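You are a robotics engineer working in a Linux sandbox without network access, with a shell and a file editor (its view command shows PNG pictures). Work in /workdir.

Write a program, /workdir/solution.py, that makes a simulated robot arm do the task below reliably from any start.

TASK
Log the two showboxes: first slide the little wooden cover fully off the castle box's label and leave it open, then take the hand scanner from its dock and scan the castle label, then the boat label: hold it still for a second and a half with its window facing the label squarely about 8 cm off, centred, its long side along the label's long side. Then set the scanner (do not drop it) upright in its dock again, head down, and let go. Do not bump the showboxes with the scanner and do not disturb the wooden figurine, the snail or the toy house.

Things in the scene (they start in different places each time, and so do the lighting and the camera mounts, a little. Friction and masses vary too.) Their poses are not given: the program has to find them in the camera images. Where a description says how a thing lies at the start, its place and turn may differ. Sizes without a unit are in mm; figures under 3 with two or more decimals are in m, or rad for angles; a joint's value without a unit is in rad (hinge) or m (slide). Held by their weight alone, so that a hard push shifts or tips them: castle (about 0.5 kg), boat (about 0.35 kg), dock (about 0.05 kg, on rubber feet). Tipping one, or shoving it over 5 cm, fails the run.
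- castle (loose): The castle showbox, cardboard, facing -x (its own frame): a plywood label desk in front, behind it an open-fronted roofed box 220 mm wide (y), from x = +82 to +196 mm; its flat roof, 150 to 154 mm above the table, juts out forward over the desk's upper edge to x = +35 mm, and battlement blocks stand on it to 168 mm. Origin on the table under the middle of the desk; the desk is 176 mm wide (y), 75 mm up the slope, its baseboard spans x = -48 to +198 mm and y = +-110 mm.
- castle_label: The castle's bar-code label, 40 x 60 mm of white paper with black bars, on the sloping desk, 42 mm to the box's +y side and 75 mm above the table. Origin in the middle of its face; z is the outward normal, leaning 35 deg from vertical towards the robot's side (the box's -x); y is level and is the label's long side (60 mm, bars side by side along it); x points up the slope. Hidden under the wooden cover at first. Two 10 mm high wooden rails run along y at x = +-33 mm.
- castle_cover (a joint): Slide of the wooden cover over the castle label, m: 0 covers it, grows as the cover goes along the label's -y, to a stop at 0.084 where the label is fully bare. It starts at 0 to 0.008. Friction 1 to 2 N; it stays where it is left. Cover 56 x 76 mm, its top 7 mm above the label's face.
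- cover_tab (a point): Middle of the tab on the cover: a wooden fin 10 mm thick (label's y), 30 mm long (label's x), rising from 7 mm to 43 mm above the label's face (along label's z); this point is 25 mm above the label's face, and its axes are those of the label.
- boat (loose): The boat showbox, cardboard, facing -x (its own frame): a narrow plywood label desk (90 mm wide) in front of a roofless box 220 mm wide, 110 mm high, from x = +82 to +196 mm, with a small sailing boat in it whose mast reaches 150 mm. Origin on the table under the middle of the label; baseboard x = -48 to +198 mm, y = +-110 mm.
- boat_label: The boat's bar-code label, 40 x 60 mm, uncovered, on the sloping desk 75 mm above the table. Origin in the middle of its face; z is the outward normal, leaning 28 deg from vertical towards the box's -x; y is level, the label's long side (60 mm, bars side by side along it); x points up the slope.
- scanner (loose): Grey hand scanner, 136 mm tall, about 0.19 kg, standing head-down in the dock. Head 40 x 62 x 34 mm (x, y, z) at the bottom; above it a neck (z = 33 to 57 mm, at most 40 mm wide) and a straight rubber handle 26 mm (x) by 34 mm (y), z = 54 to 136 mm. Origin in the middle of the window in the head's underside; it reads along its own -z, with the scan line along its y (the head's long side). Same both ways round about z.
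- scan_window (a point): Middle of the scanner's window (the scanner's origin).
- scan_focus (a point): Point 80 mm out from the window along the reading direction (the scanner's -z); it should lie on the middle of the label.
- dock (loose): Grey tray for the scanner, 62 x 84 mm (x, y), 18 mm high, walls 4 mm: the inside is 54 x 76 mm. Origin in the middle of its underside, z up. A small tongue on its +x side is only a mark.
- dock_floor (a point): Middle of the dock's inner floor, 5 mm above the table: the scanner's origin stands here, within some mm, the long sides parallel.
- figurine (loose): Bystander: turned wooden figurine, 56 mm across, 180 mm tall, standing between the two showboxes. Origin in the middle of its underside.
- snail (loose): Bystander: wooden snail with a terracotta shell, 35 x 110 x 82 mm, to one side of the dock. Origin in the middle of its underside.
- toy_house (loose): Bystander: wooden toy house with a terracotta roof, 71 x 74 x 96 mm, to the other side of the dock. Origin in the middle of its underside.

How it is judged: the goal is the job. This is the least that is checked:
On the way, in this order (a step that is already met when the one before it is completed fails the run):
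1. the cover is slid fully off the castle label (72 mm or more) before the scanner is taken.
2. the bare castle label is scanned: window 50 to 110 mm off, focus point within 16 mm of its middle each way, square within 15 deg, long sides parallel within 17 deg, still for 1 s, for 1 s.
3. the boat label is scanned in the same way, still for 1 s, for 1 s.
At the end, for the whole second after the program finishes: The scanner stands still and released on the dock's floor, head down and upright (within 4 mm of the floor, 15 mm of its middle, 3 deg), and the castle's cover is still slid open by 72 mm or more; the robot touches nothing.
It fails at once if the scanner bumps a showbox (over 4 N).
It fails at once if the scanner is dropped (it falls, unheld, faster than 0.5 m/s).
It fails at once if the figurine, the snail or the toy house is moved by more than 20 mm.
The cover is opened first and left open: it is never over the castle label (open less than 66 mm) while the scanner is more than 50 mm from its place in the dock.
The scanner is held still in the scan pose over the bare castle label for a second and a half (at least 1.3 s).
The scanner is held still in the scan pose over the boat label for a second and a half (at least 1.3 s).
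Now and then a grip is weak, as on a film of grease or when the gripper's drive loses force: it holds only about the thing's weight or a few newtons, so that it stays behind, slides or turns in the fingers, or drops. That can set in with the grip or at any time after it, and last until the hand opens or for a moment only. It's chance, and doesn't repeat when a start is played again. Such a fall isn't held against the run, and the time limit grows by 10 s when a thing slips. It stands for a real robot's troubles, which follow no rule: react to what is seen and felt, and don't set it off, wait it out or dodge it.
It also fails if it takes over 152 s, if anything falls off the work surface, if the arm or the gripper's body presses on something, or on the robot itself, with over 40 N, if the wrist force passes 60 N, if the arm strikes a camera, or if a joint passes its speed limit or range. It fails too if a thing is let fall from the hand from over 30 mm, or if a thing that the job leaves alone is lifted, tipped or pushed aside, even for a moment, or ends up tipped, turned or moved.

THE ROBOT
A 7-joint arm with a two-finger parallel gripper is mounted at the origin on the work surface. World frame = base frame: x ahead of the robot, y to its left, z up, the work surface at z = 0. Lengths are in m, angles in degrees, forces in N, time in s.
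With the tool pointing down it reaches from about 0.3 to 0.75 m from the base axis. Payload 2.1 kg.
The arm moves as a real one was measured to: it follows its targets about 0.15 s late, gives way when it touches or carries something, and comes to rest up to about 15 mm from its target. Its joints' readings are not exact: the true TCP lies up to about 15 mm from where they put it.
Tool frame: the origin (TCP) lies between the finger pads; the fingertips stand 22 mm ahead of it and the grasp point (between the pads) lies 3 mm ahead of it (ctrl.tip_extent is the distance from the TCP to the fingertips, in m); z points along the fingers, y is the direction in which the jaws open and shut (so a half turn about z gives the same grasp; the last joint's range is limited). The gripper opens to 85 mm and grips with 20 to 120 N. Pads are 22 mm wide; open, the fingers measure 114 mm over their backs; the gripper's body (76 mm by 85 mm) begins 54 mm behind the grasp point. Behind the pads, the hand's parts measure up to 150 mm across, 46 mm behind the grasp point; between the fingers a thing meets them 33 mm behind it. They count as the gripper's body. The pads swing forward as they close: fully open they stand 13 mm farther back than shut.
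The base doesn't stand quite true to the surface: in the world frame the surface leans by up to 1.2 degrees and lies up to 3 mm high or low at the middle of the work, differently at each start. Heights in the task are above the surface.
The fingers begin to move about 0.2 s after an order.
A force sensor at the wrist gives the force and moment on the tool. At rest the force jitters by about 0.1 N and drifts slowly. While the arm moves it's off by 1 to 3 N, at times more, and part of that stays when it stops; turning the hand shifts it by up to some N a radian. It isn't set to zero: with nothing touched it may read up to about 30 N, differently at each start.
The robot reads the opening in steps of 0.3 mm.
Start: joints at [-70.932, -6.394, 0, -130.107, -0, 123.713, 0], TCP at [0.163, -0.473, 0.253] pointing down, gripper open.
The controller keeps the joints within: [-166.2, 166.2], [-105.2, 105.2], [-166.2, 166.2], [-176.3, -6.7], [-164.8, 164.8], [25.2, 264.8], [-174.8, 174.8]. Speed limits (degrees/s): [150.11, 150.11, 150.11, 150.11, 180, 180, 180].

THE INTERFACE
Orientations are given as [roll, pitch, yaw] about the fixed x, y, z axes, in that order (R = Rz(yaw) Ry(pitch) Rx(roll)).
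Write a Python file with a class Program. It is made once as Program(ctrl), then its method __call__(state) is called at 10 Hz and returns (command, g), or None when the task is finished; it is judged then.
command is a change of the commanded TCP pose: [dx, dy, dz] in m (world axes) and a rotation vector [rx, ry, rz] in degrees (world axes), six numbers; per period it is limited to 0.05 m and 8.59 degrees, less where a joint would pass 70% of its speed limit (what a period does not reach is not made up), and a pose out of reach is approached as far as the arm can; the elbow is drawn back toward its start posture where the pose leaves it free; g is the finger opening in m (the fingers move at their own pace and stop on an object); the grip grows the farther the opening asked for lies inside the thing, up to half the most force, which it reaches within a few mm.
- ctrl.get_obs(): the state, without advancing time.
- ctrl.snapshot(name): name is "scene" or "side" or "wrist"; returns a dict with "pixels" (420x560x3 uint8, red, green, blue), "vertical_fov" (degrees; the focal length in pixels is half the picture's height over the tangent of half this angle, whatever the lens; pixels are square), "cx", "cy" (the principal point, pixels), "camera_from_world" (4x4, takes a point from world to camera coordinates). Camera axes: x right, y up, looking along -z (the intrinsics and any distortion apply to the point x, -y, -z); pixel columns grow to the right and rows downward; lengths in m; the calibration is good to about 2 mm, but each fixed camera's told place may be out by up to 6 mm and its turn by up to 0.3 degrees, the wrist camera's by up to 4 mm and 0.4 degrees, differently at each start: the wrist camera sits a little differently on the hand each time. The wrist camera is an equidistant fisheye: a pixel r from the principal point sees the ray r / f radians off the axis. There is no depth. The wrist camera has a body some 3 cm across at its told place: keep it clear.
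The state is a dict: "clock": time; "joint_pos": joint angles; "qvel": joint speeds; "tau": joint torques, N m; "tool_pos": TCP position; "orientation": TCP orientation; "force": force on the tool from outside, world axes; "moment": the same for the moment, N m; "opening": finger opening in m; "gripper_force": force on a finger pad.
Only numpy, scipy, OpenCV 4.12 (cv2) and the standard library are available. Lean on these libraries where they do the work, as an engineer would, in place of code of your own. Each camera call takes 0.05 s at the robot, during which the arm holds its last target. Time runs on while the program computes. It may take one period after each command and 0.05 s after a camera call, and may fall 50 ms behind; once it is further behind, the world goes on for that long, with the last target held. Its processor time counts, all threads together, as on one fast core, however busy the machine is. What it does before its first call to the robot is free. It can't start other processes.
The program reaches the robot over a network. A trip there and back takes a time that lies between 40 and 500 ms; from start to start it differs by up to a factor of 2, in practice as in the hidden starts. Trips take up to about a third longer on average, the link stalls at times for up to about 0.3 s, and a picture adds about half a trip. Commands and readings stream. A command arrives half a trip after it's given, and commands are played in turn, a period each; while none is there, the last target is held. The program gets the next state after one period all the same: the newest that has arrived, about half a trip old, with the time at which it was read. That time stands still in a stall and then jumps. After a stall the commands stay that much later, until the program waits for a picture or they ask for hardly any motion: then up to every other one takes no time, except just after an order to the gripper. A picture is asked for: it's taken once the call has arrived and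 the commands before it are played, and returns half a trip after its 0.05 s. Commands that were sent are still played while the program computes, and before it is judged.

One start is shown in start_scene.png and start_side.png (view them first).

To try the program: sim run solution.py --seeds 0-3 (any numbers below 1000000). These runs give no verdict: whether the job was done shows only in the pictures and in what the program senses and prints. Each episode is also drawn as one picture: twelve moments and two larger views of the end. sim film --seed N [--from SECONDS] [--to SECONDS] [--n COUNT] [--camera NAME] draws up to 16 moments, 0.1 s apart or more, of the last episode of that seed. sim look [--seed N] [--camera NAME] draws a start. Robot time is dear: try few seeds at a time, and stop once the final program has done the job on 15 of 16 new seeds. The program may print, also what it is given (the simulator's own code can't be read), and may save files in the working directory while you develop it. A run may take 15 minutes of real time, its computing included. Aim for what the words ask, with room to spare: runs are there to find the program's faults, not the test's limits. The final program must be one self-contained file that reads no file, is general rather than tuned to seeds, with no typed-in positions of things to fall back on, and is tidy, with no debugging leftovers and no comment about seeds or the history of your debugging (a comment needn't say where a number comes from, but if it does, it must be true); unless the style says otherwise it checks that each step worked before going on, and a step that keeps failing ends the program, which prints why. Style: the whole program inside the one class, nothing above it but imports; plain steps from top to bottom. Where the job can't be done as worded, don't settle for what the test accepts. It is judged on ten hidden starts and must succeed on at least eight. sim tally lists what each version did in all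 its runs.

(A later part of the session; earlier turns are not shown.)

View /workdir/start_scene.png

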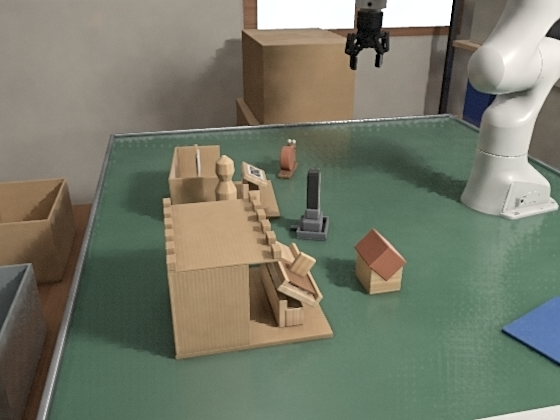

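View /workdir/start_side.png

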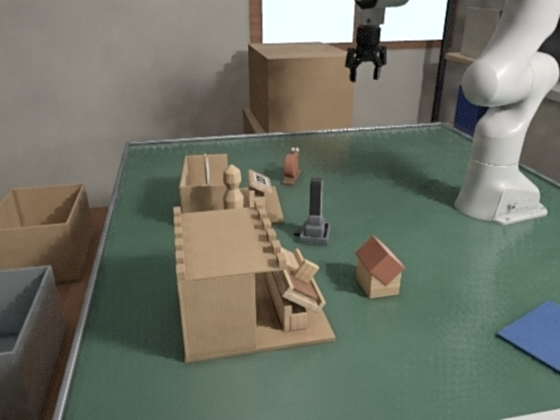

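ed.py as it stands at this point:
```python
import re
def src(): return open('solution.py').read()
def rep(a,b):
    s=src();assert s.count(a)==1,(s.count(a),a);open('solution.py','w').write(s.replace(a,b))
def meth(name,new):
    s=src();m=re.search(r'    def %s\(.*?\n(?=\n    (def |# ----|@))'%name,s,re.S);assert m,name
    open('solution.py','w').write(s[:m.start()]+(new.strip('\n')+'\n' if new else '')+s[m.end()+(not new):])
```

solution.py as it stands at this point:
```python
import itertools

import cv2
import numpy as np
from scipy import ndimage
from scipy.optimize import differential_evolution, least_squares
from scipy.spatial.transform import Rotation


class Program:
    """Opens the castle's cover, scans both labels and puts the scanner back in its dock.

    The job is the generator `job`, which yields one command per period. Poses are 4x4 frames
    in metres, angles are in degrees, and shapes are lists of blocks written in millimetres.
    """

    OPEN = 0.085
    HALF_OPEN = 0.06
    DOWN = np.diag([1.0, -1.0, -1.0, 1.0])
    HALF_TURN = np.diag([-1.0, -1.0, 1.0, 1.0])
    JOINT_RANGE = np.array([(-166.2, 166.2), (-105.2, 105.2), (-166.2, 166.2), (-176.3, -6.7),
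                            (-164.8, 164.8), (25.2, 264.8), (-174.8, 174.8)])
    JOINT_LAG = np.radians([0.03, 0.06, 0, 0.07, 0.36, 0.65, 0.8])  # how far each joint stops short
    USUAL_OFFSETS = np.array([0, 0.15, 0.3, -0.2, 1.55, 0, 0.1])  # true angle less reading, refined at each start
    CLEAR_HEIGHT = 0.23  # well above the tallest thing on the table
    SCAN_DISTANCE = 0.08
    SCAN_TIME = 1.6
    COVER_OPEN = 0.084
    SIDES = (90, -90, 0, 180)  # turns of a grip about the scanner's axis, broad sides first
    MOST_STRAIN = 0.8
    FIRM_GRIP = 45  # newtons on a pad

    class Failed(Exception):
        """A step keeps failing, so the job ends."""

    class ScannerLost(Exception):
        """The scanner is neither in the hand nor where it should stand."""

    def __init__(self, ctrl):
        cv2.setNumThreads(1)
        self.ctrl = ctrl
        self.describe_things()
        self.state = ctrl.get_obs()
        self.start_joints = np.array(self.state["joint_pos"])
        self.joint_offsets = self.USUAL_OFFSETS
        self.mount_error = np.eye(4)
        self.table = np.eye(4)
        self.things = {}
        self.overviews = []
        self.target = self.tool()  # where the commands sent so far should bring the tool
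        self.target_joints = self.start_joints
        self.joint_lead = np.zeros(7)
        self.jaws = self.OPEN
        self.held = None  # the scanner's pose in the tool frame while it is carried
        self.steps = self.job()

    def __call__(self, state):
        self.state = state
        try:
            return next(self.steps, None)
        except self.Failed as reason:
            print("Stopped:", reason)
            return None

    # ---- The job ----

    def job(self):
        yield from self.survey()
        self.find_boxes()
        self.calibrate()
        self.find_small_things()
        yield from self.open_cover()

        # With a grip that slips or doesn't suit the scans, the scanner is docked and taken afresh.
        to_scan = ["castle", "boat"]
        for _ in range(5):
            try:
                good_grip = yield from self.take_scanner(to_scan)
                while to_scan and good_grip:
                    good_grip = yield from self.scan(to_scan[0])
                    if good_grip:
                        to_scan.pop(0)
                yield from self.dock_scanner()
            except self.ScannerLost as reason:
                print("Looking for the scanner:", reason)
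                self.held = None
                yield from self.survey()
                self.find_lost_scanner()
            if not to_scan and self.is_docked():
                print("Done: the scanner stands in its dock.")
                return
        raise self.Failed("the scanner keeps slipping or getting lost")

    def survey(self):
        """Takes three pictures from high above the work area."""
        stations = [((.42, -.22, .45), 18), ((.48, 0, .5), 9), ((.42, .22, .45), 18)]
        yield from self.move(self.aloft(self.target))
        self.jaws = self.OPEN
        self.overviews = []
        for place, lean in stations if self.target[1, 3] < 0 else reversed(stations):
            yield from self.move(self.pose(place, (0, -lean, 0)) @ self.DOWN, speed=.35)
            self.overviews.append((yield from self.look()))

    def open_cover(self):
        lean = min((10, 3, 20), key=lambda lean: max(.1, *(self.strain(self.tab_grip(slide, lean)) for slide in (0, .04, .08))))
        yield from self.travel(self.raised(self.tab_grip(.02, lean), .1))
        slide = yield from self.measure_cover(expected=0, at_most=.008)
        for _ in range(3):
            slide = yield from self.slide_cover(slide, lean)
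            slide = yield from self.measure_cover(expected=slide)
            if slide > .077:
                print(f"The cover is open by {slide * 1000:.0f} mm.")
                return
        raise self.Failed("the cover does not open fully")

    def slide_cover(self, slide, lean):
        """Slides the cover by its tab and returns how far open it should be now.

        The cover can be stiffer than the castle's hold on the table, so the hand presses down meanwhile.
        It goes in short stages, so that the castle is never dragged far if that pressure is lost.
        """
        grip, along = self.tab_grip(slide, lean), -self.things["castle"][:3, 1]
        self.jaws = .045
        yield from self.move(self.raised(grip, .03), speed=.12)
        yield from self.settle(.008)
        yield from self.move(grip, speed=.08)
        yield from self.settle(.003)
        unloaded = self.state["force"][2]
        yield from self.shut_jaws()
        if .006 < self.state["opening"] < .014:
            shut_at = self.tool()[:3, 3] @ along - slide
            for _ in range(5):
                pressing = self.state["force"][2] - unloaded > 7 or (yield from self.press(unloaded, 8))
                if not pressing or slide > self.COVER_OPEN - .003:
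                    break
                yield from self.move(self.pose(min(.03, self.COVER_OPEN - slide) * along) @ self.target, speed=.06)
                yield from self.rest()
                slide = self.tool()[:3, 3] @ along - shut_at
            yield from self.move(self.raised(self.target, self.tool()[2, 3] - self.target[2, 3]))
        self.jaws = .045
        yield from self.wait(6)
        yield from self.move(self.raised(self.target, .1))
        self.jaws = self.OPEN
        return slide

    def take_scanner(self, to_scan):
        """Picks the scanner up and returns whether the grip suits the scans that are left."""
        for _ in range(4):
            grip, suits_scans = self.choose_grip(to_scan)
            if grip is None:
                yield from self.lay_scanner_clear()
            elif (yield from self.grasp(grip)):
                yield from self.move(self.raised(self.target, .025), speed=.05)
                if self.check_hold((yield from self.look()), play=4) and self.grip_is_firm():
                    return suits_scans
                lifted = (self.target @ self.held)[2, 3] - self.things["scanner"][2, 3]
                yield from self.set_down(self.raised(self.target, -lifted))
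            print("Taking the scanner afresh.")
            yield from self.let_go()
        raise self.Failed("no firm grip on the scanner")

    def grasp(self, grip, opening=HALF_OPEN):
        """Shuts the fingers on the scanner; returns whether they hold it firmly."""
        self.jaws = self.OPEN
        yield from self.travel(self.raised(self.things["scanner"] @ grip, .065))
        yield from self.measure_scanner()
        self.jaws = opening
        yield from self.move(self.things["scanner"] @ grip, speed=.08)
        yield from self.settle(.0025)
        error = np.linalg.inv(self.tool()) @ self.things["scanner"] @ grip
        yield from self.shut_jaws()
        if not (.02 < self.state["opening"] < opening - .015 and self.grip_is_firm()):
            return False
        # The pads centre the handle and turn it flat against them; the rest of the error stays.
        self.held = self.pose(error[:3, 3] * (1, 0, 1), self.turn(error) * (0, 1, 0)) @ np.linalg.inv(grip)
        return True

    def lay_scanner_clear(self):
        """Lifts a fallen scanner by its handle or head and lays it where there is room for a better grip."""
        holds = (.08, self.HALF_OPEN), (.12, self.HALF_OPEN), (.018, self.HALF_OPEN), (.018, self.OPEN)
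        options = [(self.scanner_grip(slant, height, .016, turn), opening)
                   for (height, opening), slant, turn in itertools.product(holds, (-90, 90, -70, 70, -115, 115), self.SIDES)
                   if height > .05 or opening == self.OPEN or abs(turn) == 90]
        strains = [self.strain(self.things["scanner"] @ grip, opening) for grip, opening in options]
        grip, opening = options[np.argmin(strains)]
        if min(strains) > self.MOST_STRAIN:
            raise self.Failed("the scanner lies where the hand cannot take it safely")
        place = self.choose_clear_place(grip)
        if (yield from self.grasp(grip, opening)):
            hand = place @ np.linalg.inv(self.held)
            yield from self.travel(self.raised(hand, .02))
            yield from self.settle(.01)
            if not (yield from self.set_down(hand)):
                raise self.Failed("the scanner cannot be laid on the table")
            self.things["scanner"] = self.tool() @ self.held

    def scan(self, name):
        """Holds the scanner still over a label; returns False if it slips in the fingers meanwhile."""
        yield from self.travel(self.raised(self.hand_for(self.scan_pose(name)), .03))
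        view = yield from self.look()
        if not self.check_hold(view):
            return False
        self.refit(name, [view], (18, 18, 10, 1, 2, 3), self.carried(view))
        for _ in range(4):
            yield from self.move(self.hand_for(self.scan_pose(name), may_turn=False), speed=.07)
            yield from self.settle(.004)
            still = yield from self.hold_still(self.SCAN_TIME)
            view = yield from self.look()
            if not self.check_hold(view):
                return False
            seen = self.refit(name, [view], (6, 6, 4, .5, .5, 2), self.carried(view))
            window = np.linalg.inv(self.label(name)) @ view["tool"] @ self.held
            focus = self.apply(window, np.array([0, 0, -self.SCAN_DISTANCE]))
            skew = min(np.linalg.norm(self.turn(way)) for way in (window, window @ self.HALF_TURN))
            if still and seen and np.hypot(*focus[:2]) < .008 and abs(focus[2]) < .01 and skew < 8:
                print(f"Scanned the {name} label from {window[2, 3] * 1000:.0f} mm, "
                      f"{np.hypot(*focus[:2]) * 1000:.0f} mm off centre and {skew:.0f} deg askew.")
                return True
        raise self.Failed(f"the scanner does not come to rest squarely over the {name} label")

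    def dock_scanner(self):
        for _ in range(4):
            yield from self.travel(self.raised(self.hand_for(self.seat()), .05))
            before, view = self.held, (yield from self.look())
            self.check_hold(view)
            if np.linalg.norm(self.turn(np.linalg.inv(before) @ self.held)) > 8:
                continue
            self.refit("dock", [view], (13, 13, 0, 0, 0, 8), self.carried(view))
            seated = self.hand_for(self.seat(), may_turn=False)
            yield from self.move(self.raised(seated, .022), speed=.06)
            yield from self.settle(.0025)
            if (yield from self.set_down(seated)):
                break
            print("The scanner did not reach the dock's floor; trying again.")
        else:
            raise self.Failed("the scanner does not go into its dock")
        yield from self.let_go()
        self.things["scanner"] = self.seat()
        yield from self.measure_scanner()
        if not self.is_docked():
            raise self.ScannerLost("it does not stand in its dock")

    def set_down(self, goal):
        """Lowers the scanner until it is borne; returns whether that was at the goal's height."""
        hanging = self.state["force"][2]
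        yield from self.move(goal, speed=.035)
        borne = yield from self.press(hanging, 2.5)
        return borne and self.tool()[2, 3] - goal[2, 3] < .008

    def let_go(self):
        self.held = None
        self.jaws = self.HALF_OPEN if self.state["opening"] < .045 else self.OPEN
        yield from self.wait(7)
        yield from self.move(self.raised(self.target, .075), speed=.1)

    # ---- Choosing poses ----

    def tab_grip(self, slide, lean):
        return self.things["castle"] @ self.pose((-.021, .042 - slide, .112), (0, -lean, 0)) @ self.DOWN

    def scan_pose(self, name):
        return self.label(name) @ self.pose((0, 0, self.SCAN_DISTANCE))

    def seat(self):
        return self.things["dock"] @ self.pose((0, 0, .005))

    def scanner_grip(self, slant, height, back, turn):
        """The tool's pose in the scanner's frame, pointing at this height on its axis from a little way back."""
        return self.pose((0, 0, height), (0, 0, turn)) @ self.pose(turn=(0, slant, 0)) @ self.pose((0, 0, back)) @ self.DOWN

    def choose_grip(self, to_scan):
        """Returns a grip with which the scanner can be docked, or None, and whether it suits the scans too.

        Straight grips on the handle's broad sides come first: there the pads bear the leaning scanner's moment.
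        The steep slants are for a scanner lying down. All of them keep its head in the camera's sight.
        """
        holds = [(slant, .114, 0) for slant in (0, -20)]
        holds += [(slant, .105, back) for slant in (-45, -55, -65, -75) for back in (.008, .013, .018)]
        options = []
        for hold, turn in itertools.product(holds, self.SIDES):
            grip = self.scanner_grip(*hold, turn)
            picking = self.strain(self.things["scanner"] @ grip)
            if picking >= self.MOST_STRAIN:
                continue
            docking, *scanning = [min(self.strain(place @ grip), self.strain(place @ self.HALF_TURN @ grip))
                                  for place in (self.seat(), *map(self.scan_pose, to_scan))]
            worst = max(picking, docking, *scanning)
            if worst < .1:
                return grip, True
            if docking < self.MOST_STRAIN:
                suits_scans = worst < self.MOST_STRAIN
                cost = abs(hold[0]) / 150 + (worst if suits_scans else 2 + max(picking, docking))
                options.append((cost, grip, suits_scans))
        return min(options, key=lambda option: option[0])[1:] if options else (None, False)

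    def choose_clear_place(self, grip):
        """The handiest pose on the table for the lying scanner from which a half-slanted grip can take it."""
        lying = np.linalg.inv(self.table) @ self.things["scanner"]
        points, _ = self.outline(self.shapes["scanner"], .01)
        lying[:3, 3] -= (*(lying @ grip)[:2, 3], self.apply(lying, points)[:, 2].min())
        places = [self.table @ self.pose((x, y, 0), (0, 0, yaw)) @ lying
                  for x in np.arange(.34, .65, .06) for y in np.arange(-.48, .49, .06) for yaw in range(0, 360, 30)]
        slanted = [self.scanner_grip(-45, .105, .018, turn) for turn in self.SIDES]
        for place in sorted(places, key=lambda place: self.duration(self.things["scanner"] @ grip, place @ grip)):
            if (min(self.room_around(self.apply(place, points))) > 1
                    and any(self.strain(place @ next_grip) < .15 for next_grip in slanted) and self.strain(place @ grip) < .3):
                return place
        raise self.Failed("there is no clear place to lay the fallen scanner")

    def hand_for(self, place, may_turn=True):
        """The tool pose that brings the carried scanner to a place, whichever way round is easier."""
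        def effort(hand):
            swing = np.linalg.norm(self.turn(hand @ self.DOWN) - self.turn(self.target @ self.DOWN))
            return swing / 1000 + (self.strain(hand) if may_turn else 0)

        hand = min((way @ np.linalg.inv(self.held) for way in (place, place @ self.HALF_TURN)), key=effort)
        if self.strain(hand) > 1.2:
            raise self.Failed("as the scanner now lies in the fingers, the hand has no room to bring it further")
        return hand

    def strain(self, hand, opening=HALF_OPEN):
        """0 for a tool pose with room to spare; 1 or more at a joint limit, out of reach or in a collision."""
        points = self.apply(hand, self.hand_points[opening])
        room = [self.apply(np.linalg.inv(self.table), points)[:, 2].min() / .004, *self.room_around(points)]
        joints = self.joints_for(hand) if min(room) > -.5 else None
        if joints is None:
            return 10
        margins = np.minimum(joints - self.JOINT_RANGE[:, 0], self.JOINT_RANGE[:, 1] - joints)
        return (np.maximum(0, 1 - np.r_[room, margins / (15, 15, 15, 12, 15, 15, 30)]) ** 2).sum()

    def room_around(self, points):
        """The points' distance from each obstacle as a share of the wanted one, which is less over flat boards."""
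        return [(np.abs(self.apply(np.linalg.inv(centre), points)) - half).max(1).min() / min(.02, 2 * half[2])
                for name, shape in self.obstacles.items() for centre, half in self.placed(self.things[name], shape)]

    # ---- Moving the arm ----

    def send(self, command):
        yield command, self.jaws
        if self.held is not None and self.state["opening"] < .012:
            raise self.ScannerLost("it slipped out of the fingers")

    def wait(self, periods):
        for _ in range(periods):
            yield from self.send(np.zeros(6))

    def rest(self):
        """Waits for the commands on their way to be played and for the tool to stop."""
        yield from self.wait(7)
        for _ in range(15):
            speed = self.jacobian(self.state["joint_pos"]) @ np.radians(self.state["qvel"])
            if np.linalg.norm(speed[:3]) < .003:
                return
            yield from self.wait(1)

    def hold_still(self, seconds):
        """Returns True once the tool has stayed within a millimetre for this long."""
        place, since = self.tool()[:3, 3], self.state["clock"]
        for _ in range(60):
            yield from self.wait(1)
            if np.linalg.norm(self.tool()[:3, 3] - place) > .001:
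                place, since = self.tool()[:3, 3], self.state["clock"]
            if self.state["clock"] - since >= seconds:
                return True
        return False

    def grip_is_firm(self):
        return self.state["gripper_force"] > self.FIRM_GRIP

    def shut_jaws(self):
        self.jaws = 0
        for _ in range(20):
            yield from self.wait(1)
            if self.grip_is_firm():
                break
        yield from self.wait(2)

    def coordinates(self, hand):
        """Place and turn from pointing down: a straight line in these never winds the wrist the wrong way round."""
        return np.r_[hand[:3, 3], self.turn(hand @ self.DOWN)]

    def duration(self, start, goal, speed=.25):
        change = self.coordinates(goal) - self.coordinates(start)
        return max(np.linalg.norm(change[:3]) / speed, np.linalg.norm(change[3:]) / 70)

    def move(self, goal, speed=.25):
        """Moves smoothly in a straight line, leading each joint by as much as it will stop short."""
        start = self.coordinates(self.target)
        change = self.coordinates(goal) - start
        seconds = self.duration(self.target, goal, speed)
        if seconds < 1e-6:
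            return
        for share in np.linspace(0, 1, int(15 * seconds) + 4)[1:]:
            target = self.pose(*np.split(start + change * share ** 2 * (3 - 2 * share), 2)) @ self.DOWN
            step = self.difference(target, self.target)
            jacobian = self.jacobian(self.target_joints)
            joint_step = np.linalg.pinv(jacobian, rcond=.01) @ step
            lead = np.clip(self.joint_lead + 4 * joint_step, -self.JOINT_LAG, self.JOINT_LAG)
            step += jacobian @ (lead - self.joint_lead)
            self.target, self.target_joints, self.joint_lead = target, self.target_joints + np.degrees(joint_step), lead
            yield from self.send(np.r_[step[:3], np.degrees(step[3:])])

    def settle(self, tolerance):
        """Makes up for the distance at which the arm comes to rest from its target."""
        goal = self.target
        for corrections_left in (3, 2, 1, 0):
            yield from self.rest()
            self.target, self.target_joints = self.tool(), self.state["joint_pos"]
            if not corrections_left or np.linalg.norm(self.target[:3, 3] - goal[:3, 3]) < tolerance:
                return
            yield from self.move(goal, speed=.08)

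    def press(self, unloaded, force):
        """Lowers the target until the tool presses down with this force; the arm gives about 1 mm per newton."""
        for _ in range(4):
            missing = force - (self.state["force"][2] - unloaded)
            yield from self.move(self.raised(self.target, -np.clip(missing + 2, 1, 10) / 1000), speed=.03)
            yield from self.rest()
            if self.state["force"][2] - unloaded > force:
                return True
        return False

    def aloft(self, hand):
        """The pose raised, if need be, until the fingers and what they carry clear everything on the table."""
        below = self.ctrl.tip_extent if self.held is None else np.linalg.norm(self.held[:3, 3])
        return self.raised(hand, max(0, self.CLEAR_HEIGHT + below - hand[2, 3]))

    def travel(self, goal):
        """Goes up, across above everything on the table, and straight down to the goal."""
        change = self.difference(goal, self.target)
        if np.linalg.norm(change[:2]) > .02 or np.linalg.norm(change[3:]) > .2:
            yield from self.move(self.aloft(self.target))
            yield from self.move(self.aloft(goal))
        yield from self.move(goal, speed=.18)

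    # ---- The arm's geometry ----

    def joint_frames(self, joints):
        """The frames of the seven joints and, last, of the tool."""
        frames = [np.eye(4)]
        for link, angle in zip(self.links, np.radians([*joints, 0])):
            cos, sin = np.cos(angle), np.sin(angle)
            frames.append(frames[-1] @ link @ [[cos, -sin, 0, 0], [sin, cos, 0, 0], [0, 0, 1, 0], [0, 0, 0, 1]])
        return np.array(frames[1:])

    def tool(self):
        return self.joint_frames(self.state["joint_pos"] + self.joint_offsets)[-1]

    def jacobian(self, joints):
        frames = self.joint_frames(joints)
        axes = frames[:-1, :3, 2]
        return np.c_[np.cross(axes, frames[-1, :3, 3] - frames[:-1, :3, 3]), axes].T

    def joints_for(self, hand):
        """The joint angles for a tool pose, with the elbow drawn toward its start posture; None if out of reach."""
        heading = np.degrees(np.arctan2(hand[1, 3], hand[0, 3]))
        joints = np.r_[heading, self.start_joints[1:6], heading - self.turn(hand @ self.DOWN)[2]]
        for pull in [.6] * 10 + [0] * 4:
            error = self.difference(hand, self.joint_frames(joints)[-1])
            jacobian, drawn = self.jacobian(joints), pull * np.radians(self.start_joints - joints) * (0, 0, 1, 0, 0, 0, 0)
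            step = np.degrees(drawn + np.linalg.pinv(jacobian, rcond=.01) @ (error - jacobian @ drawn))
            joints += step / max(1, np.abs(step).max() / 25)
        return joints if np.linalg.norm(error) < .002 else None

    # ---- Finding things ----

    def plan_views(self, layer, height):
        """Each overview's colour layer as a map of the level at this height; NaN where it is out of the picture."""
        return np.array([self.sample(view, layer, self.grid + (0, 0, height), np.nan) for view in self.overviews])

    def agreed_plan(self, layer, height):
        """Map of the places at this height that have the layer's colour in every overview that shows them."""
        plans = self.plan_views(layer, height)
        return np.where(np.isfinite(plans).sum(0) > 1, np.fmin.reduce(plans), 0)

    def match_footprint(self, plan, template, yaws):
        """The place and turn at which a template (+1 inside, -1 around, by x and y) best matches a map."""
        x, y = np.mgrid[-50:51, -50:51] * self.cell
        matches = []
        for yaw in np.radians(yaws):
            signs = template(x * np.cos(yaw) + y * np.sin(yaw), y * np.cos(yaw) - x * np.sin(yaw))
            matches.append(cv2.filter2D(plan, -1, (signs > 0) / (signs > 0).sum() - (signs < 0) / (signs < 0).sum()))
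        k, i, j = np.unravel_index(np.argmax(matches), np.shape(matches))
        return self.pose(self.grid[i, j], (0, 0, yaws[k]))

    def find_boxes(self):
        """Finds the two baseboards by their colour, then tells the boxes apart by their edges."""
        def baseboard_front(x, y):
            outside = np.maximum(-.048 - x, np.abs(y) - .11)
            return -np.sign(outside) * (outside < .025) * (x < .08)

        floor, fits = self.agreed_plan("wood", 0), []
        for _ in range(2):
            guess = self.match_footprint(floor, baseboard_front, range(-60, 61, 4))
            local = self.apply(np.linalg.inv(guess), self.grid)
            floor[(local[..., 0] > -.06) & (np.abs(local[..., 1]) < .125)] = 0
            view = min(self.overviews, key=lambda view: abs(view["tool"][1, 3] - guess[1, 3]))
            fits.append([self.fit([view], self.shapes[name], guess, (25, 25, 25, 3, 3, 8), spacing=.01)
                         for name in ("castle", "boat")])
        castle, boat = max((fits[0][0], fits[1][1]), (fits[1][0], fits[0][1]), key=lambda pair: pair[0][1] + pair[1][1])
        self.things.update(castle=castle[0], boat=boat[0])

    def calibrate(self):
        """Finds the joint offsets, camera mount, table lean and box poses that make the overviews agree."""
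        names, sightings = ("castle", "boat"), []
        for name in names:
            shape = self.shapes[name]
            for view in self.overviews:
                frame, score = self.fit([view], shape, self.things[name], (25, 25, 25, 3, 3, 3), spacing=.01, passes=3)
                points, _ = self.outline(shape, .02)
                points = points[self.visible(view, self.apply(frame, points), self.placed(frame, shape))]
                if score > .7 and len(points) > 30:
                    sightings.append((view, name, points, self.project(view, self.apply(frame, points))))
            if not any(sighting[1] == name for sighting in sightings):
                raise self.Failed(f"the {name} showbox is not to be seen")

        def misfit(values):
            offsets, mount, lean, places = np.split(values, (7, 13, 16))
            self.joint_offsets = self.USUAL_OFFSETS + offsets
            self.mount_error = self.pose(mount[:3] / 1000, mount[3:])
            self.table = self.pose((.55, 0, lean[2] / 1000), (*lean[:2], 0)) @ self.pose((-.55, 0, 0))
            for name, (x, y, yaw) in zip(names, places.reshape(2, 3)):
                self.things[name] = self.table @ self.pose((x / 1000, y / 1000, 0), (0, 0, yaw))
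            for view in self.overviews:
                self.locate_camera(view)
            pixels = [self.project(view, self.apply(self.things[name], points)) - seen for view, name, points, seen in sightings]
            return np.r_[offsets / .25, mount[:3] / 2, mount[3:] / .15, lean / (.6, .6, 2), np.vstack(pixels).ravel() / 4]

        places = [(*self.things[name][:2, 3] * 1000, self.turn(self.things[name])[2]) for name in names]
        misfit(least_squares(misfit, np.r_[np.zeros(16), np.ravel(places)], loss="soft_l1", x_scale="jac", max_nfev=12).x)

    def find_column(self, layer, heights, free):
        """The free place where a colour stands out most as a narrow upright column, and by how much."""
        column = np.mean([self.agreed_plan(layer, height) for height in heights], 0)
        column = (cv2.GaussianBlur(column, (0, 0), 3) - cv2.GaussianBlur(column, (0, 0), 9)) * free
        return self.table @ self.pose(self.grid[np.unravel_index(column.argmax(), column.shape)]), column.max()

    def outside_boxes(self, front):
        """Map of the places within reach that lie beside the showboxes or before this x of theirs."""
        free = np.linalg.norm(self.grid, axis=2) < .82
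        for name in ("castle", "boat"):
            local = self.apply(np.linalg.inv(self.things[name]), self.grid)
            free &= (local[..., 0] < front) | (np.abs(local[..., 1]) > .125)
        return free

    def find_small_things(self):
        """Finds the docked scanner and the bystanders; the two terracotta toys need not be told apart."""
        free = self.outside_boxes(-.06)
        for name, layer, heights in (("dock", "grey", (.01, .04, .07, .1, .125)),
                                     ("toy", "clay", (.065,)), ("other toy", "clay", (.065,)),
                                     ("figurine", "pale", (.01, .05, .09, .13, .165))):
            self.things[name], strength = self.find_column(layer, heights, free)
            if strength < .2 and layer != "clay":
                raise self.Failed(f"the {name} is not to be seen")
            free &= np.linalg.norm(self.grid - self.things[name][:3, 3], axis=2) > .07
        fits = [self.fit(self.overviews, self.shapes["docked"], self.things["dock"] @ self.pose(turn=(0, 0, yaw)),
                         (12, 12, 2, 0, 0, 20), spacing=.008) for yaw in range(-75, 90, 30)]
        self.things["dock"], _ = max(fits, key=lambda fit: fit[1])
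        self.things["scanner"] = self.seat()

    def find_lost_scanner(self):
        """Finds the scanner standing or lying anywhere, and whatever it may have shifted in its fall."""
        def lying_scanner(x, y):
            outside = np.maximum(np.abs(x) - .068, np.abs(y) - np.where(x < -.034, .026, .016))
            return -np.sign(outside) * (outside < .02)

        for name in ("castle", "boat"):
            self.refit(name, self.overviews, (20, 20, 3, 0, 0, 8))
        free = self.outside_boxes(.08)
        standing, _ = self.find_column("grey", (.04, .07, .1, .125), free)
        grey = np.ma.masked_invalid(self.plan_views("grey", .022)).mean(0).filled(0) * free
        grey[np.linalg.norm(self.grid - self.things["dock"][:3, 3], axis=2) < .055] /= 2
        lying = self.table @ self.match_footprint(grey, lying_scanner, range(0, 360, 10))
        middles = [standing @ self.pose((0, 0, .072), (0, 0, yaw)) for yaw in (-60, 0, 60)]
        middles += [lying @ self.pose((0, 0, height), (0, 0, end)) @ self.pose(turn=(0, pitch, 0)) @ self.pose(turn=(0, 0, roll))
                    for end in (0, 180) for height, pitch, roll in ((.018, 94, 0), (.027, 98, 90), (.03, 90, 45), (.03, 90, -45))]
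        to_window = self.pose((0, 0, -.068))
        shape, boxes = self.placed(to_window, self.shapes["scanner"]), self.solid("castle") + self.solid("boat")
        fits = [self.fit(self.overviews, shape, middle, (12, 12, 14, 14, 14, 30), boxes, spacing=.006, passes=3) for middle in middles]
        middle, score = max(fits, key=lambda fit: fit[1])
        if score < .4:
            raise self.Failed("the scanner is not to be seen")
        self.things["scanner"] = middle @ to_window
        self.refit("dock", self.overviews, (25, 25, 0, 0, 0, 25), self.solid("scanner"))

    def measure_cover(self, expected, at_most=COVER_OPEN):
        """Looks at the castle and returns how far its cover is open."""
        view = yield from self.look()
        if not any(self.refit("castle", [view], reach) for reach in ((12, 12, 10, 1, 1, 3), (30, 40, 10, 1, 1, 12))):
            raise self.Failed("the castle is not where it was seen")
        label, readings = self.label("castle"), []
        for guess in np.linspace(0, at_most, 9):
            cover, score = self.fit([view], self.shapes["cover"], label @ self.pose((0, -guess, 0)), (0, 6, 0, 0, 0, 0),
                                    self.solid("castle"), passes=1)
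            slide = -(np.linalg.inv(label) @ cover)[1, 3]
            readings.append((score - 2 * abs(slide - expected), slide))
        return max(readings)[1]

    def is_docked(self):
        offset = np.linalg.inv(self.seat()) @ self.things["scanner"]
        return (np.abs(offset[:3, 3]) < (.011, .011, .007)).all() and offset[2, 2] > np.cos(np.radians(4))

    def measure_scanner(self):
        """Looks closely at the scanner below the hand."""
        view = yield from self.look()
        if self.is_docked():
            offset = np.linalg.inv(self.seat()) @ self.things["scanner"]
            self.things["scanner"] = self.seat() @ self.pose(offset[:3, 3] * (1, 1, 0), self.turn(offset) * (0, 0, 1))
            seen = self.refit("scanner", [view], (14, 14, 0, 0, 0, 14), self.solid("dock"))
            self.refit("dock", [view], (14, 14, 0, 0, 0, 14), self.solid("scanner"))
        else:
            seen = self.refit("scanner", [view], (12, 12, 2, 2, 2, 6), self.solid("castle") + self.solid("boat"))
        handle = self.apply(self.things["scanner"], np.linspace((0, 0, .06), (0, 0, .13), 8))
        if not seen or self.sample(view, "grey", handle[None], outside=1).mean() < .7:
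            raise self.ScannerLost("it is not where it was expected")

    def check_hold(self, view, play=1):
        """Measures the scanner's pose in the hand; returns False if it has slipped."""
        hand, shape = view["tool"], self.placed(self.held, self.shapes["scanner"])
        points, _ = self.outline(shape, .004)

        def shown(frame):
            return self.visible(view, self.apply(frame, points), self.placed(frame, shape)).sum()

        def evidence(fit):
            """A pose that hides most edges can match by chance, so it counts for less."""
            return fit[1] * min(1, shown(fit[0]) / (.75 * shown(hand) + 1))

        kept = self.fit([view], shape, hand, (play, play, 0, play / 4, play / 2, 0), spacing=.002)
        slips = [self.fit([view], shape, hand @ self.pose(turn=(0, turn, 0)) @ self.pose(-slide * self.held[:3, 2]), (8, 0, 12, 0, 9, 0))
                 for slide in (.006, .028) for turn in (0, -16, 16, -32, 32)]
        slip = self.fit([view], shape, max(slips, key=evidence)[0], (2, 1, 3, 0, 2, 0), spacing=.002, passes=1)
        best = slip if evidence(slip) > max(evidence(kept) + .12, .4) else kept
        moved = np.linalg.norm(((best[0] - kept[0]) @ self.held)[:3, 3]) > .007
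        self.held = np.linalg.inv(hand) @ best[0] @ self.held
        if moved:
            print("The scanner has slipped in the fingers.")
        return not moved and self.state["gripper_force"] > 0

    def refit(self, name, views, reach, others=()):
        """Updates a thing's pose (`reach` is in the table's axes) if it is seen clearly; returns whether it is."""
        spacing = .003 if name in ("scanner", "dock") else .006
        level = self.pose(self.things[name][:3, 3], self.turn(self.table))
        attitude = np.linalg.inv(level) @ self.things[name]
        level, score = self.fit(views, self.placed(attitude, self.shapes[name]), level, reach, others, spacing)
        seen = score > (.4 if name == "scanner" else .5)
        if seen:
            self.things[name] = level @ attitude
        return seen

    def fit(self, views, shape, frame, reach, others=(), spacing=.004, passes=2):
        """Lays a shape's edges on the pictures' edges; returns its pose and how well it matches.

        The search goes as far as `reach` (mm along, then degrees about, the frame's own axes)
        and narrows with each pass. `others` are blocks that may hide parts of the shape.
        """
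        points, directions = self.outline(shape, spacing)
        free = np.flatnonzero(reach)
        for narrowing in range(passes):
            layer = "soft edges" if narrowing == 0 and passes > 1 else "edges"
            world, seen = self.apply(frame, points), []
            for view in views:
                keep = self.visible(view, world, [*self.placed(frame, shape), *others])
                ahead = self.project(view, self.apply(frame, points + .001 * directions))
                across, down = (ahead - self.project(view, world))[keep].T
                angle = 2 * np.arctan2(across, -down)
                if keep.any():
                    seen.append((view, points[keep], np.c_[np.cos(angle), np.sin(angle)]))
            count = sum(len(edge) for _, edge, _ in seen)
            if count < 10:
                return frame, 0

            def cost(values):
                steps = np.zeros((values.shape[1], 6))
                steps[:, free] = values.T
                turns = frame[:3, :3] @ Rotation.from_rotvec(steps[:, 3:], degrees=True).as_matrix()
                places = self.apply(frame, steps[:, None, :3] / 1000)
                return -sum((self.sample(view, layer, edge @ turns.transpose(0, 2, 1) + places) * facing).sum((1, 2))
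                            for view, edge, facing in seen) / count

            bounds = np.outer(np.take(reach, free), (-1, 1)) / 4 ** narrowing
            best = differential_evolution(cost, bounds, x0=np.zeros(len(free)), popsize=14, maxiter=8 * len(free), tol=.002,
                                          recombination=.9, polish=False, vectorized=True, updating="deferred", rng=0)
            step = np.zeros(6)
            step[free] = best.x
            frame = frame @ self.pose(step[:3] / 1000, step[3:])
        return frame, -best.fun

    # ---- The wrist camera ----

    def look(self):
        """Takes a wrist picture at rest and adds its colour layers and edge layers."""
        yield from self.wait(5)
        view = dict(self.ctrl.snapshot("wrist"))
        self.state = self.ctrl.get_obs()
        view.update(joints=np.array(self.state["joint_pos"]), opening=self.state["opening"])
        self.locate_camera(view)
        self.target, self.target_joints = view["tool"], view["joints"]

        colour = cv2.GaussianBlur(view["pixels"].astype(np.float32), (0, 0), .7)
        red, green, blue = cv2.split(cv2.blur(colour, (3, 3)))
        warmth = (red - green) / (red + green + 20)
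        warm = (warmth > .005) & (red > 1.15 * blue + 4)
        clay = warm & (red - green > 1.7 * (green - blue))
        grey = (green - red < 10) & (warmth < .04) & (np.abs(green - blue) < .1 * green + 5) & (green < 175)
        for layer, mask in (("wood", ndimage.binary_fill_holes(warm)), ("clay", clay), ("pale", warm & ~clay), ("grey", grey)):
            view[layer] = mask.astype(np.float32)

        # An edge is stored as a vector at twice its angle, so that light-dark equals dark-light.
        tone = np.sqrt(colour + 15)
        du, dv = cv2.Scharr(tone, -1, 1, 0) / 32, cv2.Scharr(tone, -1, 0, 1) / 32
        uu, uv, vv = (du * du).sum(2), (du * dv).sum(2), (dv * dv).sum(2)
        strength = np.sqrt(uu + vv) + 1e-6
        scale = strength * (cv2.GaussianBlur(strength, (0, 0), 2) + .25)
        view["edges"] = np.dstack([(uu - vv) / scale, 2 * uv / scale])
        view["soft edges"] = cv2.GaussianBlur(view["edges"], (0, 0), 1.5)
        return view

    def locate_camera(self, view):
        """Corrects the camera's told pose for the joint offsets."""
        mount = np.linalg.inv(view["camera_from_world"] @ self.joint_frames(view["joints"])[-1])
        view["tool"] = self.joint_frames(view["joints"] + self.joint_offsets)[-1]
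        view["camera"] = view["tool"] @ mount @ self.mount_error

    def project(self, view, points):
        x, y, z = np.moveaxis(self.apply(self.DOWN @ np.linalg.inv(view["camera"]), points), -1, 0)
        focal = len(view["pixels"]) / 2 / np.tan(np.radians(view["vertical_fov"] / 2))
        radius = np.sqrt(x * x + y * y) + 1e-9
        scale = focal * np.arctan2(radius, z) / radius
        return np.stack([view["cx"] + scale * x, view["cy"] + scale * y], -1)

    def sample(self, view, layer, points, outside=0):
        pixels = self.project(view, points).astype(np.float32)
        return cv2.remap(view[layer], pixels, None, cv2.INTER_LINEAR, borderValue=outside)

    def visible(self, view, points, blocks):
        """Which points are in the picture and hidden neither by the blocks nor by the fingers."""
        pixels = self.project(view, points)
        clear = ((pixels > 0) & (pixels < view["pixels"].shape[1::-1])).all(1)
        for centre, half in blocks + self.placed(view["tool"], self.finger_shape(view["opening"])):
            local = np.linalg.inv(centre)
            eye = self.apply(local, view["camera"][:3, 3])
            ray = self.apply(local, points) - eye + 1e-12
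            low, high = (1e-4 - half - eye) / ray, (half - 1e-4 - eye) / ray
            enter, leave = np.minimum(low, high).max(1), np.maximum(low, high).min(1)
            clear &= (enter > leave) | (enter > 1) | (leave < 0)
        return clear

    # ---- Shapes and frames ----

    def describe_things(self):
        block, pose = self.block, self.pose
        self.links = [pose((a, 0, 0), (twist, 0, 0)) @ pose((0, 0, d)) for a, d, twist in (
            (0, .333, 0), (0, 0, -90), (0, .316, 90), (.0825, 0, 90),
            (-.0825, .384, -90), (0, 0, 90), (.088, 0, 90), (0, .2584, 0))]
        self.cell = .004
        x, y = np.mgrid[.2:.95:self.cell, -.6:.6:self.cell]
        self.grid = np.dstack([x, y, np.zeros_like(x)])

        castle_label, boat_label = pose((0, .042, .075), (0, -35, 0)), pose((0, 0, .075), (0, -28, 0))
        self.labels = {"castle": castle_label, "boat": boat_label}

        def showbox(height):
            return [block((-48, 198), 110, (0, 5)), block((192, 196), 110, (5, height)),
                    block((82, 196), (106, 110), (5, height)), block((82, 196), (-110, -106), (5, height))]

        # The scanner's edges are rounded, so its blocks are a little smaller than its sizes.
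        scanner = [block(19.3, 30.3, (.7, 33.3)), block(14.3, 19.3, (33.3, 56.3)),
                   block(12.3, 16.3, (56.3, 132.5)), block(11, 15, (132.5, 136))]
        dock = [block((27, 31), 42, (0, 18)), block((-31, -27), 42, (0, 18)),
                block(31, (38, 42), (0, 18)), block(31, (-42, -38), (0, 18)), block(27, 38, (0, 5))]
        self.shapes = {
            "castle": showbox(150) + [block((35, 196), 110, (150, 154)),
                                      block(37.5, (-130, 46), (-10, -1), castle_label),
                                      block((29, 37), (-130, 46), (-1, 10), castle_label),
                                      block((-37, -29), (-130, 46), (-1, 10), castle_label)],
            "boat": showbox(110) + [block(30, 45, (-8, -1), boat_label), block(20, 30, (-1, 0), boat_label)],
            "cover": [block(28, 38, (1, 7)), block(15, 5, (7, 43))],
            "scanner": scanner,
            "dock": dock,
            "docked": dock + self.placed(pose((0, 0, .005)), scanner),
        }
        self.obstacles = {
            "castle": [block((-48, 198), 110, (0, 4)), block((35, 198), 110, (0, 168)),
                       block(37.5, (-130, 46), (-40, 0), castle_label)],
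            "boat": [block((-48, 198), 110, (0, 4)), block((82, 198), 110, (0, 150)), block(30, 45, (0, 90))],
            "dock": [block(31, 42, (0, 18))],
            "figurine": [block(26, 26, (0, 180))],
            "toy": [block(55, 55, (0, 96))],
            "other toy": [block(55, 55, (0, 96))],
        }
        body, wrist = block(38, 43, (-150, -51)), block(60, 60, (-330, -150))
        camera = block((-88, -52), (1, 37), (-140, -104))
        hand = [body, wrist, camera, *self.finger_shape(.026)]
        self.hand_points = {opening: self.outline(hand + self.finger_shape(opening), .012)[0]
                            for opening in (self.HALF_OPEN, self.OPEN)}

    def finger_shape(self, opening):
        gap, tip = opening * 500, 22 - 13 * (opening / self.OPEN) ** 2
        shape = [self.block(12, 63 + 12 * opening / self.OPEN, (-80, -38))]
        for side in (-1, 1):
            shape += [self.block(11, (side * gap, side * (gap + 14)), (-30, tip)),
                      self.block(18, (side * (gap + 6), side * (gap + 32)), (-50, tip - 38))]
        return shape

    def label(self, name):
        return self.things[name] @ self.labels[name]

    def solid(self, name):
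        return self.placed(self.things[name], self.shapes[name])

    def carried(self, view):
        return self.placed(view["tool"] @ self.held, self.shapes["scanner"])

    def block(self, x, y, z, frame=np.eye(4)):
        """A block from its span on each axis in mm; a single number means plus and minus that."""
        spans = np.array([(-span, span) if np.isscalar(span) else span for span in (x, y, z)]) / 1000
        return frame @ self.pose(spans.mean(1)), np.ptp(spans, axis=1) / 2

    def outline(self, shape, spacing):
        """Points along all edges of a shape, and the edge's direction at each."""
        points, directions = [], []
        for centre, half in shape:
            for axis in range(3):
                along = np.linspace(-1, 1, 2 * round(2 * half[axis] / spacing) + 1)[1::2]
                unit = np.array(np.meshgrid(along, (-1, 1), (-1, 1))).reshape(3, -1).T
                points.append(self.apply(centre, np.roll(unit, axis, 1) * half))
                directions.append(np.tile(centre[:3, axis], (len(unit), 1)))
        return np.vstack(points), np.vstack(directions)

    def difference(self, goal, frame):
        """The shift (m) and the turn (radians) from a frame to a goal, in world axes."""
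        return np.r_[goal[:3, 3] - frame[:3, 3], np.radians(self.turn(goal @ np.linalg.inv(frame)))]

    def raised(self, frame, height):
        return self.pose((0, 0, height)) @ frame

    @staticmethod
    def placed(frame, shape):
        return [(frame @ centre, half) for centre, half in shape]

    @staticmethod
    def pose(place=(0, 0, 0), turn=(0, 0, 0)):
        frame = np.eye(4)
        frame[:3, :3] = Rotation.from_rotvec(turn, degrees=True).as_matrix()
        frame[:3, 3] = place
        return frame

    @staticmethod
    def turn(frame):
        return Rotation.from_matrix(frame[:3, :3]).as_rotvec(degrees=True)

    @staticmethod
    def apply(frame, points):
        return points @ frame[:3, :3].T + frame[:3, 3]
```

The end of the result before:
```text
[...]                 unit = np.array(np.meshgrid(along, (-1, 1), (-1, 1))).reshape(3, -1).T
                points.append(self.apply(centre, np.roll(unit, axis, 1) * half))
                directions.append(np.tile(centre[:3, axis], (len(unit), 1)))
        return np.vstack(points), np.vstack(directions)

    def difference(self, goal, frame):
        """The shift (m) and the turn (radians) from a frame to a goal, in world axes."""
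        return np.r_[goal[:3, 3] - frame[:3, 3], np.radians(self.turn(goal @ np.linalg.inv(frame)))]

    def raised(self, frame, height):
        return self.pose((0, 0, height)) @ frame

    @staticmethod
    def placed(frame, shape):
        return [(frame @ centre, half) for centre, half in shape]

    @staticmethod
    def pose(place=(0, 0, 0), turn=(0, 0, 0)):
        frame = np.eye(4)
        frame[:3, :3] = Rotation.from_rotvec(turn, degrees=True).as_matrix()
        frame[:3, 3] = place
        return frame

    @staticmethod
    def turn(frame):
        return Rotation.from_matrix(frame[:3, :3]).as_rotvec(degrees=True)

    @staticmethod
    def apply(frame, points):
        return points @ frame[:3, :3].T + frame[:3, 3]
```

```bash
cd /workdir; python3 - <<'E'
from ed import *
rep('''        lean = min((10, 3, 20), key=lambda lean: max(.1, *(self.strain(self.tab_grip(slide, lean)) for slide in (0, .04, .08))))
''','''        def awkwardness(lean):
            return max(self.EASY_STRAIN, *(self.strain(self.tab_grip(slide, lean)) for slide in (0, .04, .08)))

        lean = min((10, 3, 20), key=awkwardness)
''')
rep("if worst < .1:","if worst < self.EASY_STRAIN:")
rep("    MOST_STRAIN = 0.8\n","    EASY_STRAIN, MOST_STRAIN = 0.1, 0.8  # see `strain`\n")
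rep('''        holds = (.08, self.HALF_OPEN), (.12, self.HALF_OPEN), (.018, self.HALF_OPEN), (.018, self.OPEN)
        options = [(self.scanner_grip(slant, height, .016, turn), opening)
                   for (height, opening), slant, turn in itertools.product(holds, (-90, 90, -70, 70, -115, 115), self.SIDES)
                   if height > .05 or opening == self.OPEN or abs(turn) == 90]
''','''        options = []
        for height, slant, turn in itertools.product((.08, .12, .018), (-90, 90, -70, 70, -115, 115), self.SIDES):
            spans_head_lengthwise = height < .034 and turn in (0, 180)
            opening = self.OPEN if spans_head_lengthwise else self.HALF_OPEN
            options.append((self.scanner_grip(slant, height, .016, turn), opening))
''')
rep('''        return self.pose((0, 0, height), (0, 0, turn)) @ self.pose(turn=(0, slant, 0)) @ self.pose((0, 0, back)) @ self.DOWN
''','''        aim = self.pose((0, 0, height), (0, 0, turn)) @ self.pose(turn=(0, slant, 0))
        return aim @ self.pose((0, 0, back)) @ self.DOWN
''')
rep('''for next_grip in slanted) and self.strain(place @ grip) < .3):''','''for next_grip in slanted)
                    and self.strain(place @ grip) < .3):''')
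rep('''            jacobian, drawn = self.jacobian(joints), pull *''','''            jacobian = self.jacobian(joints)
            drawn = pull *''')
rep('''        castle, boat = max((fits[0][0], fits[1][1]), (fits[1][0], fits[0][1]), key=lambda pair: pair[0][1] + pair[1][1])
''','''        pairings = (fits[0][0], fits[1][1]), (fits[1][0], fits[0][1])
        castle, boat = max(pairings, key=lambda pair: sum(score for _, score in pair))
''')
rep('''                frame, score = self.fit([view], shape, self.things[name], (25, 25, 25, 3, 3, 3), spacing=.01, passes=3)''','''                frame, score = self.fit([view], shape, self.things[name], (25, 25, 25, 3, 3, 3), spacing=.01, passes=3)''')
rep('''points)) - seen for view, name, points, seen in sightings]
            return np.r_[offsets / .25, mount[:3] / 2, mount[3:] / .15, lean / (.6, .6, 2), np.vstack(pixels).ravel() / 4]
''','''points)) - seen
                      for view, name, points, seen in sightings]
            priors = np.r_[offsets / .25, mount[:3] / 2, mount[3:] / .15, lean / (.6, .6, 2)]
            return np.r_[priors, np.vstack(pixels).ravel() / 4]
''')
rep('''        misfit(least_squares(misfit, np.r_[np.zeros(16), np.ravel(places)], loss="soft_l1", x_scale="jac", max_nfev=12).x)
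''','''        best = least_squares(misfit, np.r_[np.zeros(16), np.ravel(places)], loss="soft_l1", x_scale="jac", max_nfev=12)
        misfit(best.x)  # leaves the best values in force
''')
rep('''        middles += [lying @ self.pose((0, 0, height), (0, 0, end)) @ self.pose(turn=(0, pitch, 0)) @ self.pose(turn=(0, 0, roll))
                    for end in (0, 180) for height, pitch, roll in ((.018, 94, 0), (.027, 98, 90), (.03, 90, 45), (.03, 90, -45))]
''','''        for height, pitch, roll in ((.018, 94, 0), (.027, 98, 90), (.03, 90, 45), (.03, 90, -45)):
            tipped = self.pose(turn=(0, pitch, 0)) @ self.pose(turn=(0, 0, roll))
            middles += [lying @ self.pose((0, 0, height), (0, 0, end)) @ tipped for end in (0, 180)]
''')
rep("spacing=.006, passes=3) for middle in middles]","spacing=.006, passes=3)\n                for middle in middles]")
rep('''        slips = [self.fit([view], shape, hand @ self.pose(turn=(0, turn, 0)) @ self.pose(-slide * self.held[:3, 2]), (8, 0, 12, 0, 9, 0))
                 for slide in (.006, .028) for turn in (0, -16, 16, -32, 32)]
''','''        guesses = [hand @ self.pose(turn=(0, turn, 0)) @ self.pose(-slide * self.held[:3, 2])
                   for slide in (.006, .028) for turn in (0, -16, 16, -32, 32)]
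        slips = [self.fit([view], shape, guess, (8, 0, 12, 0, 9, 0)) for guess in guesses]
''')
rep('''        for layer, mask in (("wood", ndimage.binary_fill_holes(warm)), ("clay", clay), ("pale", warm & ~clay), ("grey", grey)):
            view[layer] = mask.astype(np.float32)
''','''        masks = {"wood": ndimage.binary_fill_holes(warm), "clay": clay, "pale": warm & ~clay, "grey": grey}
        view.update({layer: mask.astype(np.float32) for layer, mask in masks.items()})
''')
rep("returns False if it has slipped.\"\"\"","returns False if it has slipped or is gone.\"\"\"")
rep("                print(\"Looking for the scanner:\", reason)","                print(\"Looking for the scanner:\", reason)")
E
awk 'length>120{print FNR": "length}' solution.py; python3 -c "import solution"; md5sum solution.py; sim run solution.py --seeds 100-103 | sed 's/(forces smoothed[^)]*)//'
```

```text
696: 124
30265d70a66651e3c30eb532517db7c4  solution.py
seed 100: ran (82.55 s, 5.22 s of it while the program computed)
  peaks : {'wrist_N': 14.0, 'joint_speed': 0.41}
  printed:
    The cover is open by 84 mm.
    Scanned the castle label from 81 mm, 5 mm off centre and 1 deg askew.
    Scanned the boat label from 81 mm, 3 mm off centre and 1 deg askew.
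    Done: the scanner stands in its dock.
seed 101: ran (84.2 s, 5.22 s of it while the program computed)
  peaks : {'wrist_N': 10.5, 'joint_speed': 0.31}
  printed:
    The cover is open by 84 mm.
    Scanned the castle label from 81 mm, 4 mm off centre and 0 deg askew.
    Scanned the boat label from 79 mm, 3 mm off centre and 1 deg askew.
    Done: the scanner stands in its dock.
seed 102: ran (86.51 s, 5.28 s of it while the program computed)
  peaks : {'wrist_N': 14.11, 'joint_speed': 0.42}
  printed:
    The cover is open by 84 mm.
    Scanned the castle label from 81 mm, 2 mm off centre and 0 deg askew.
    Scanned the boat label from 81 mm, 3 mm off centre and 0 deg askew.
    Done: the scanner stands in its dock.
seed 103: ran (84.07 s, 5.21 s of it while the program computed)
  peaks : {'wrist_N': 11.44, 'joint_speed': 0.3}
  printed:
    The cover is open by 84 mm.
    Scanned the castle label from 80 mm, 4 mm off centre and 1 deg askew.
    Scanned the boat label from 79 mm, 7 mm off centre and 2 deg askew.
    Done: the scanner stands in its dock.
seed 100 drawn, picture: /workdir/pics/film_31_100.png
seed 101 drawn, picture: /workdir/pics/film_31_101.png
seed 102 drawn, picture: /workdir/pics/film_31_102.png
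seed 103 drawn, picture: /workdir/pics/film_31_103.png
4 run
```

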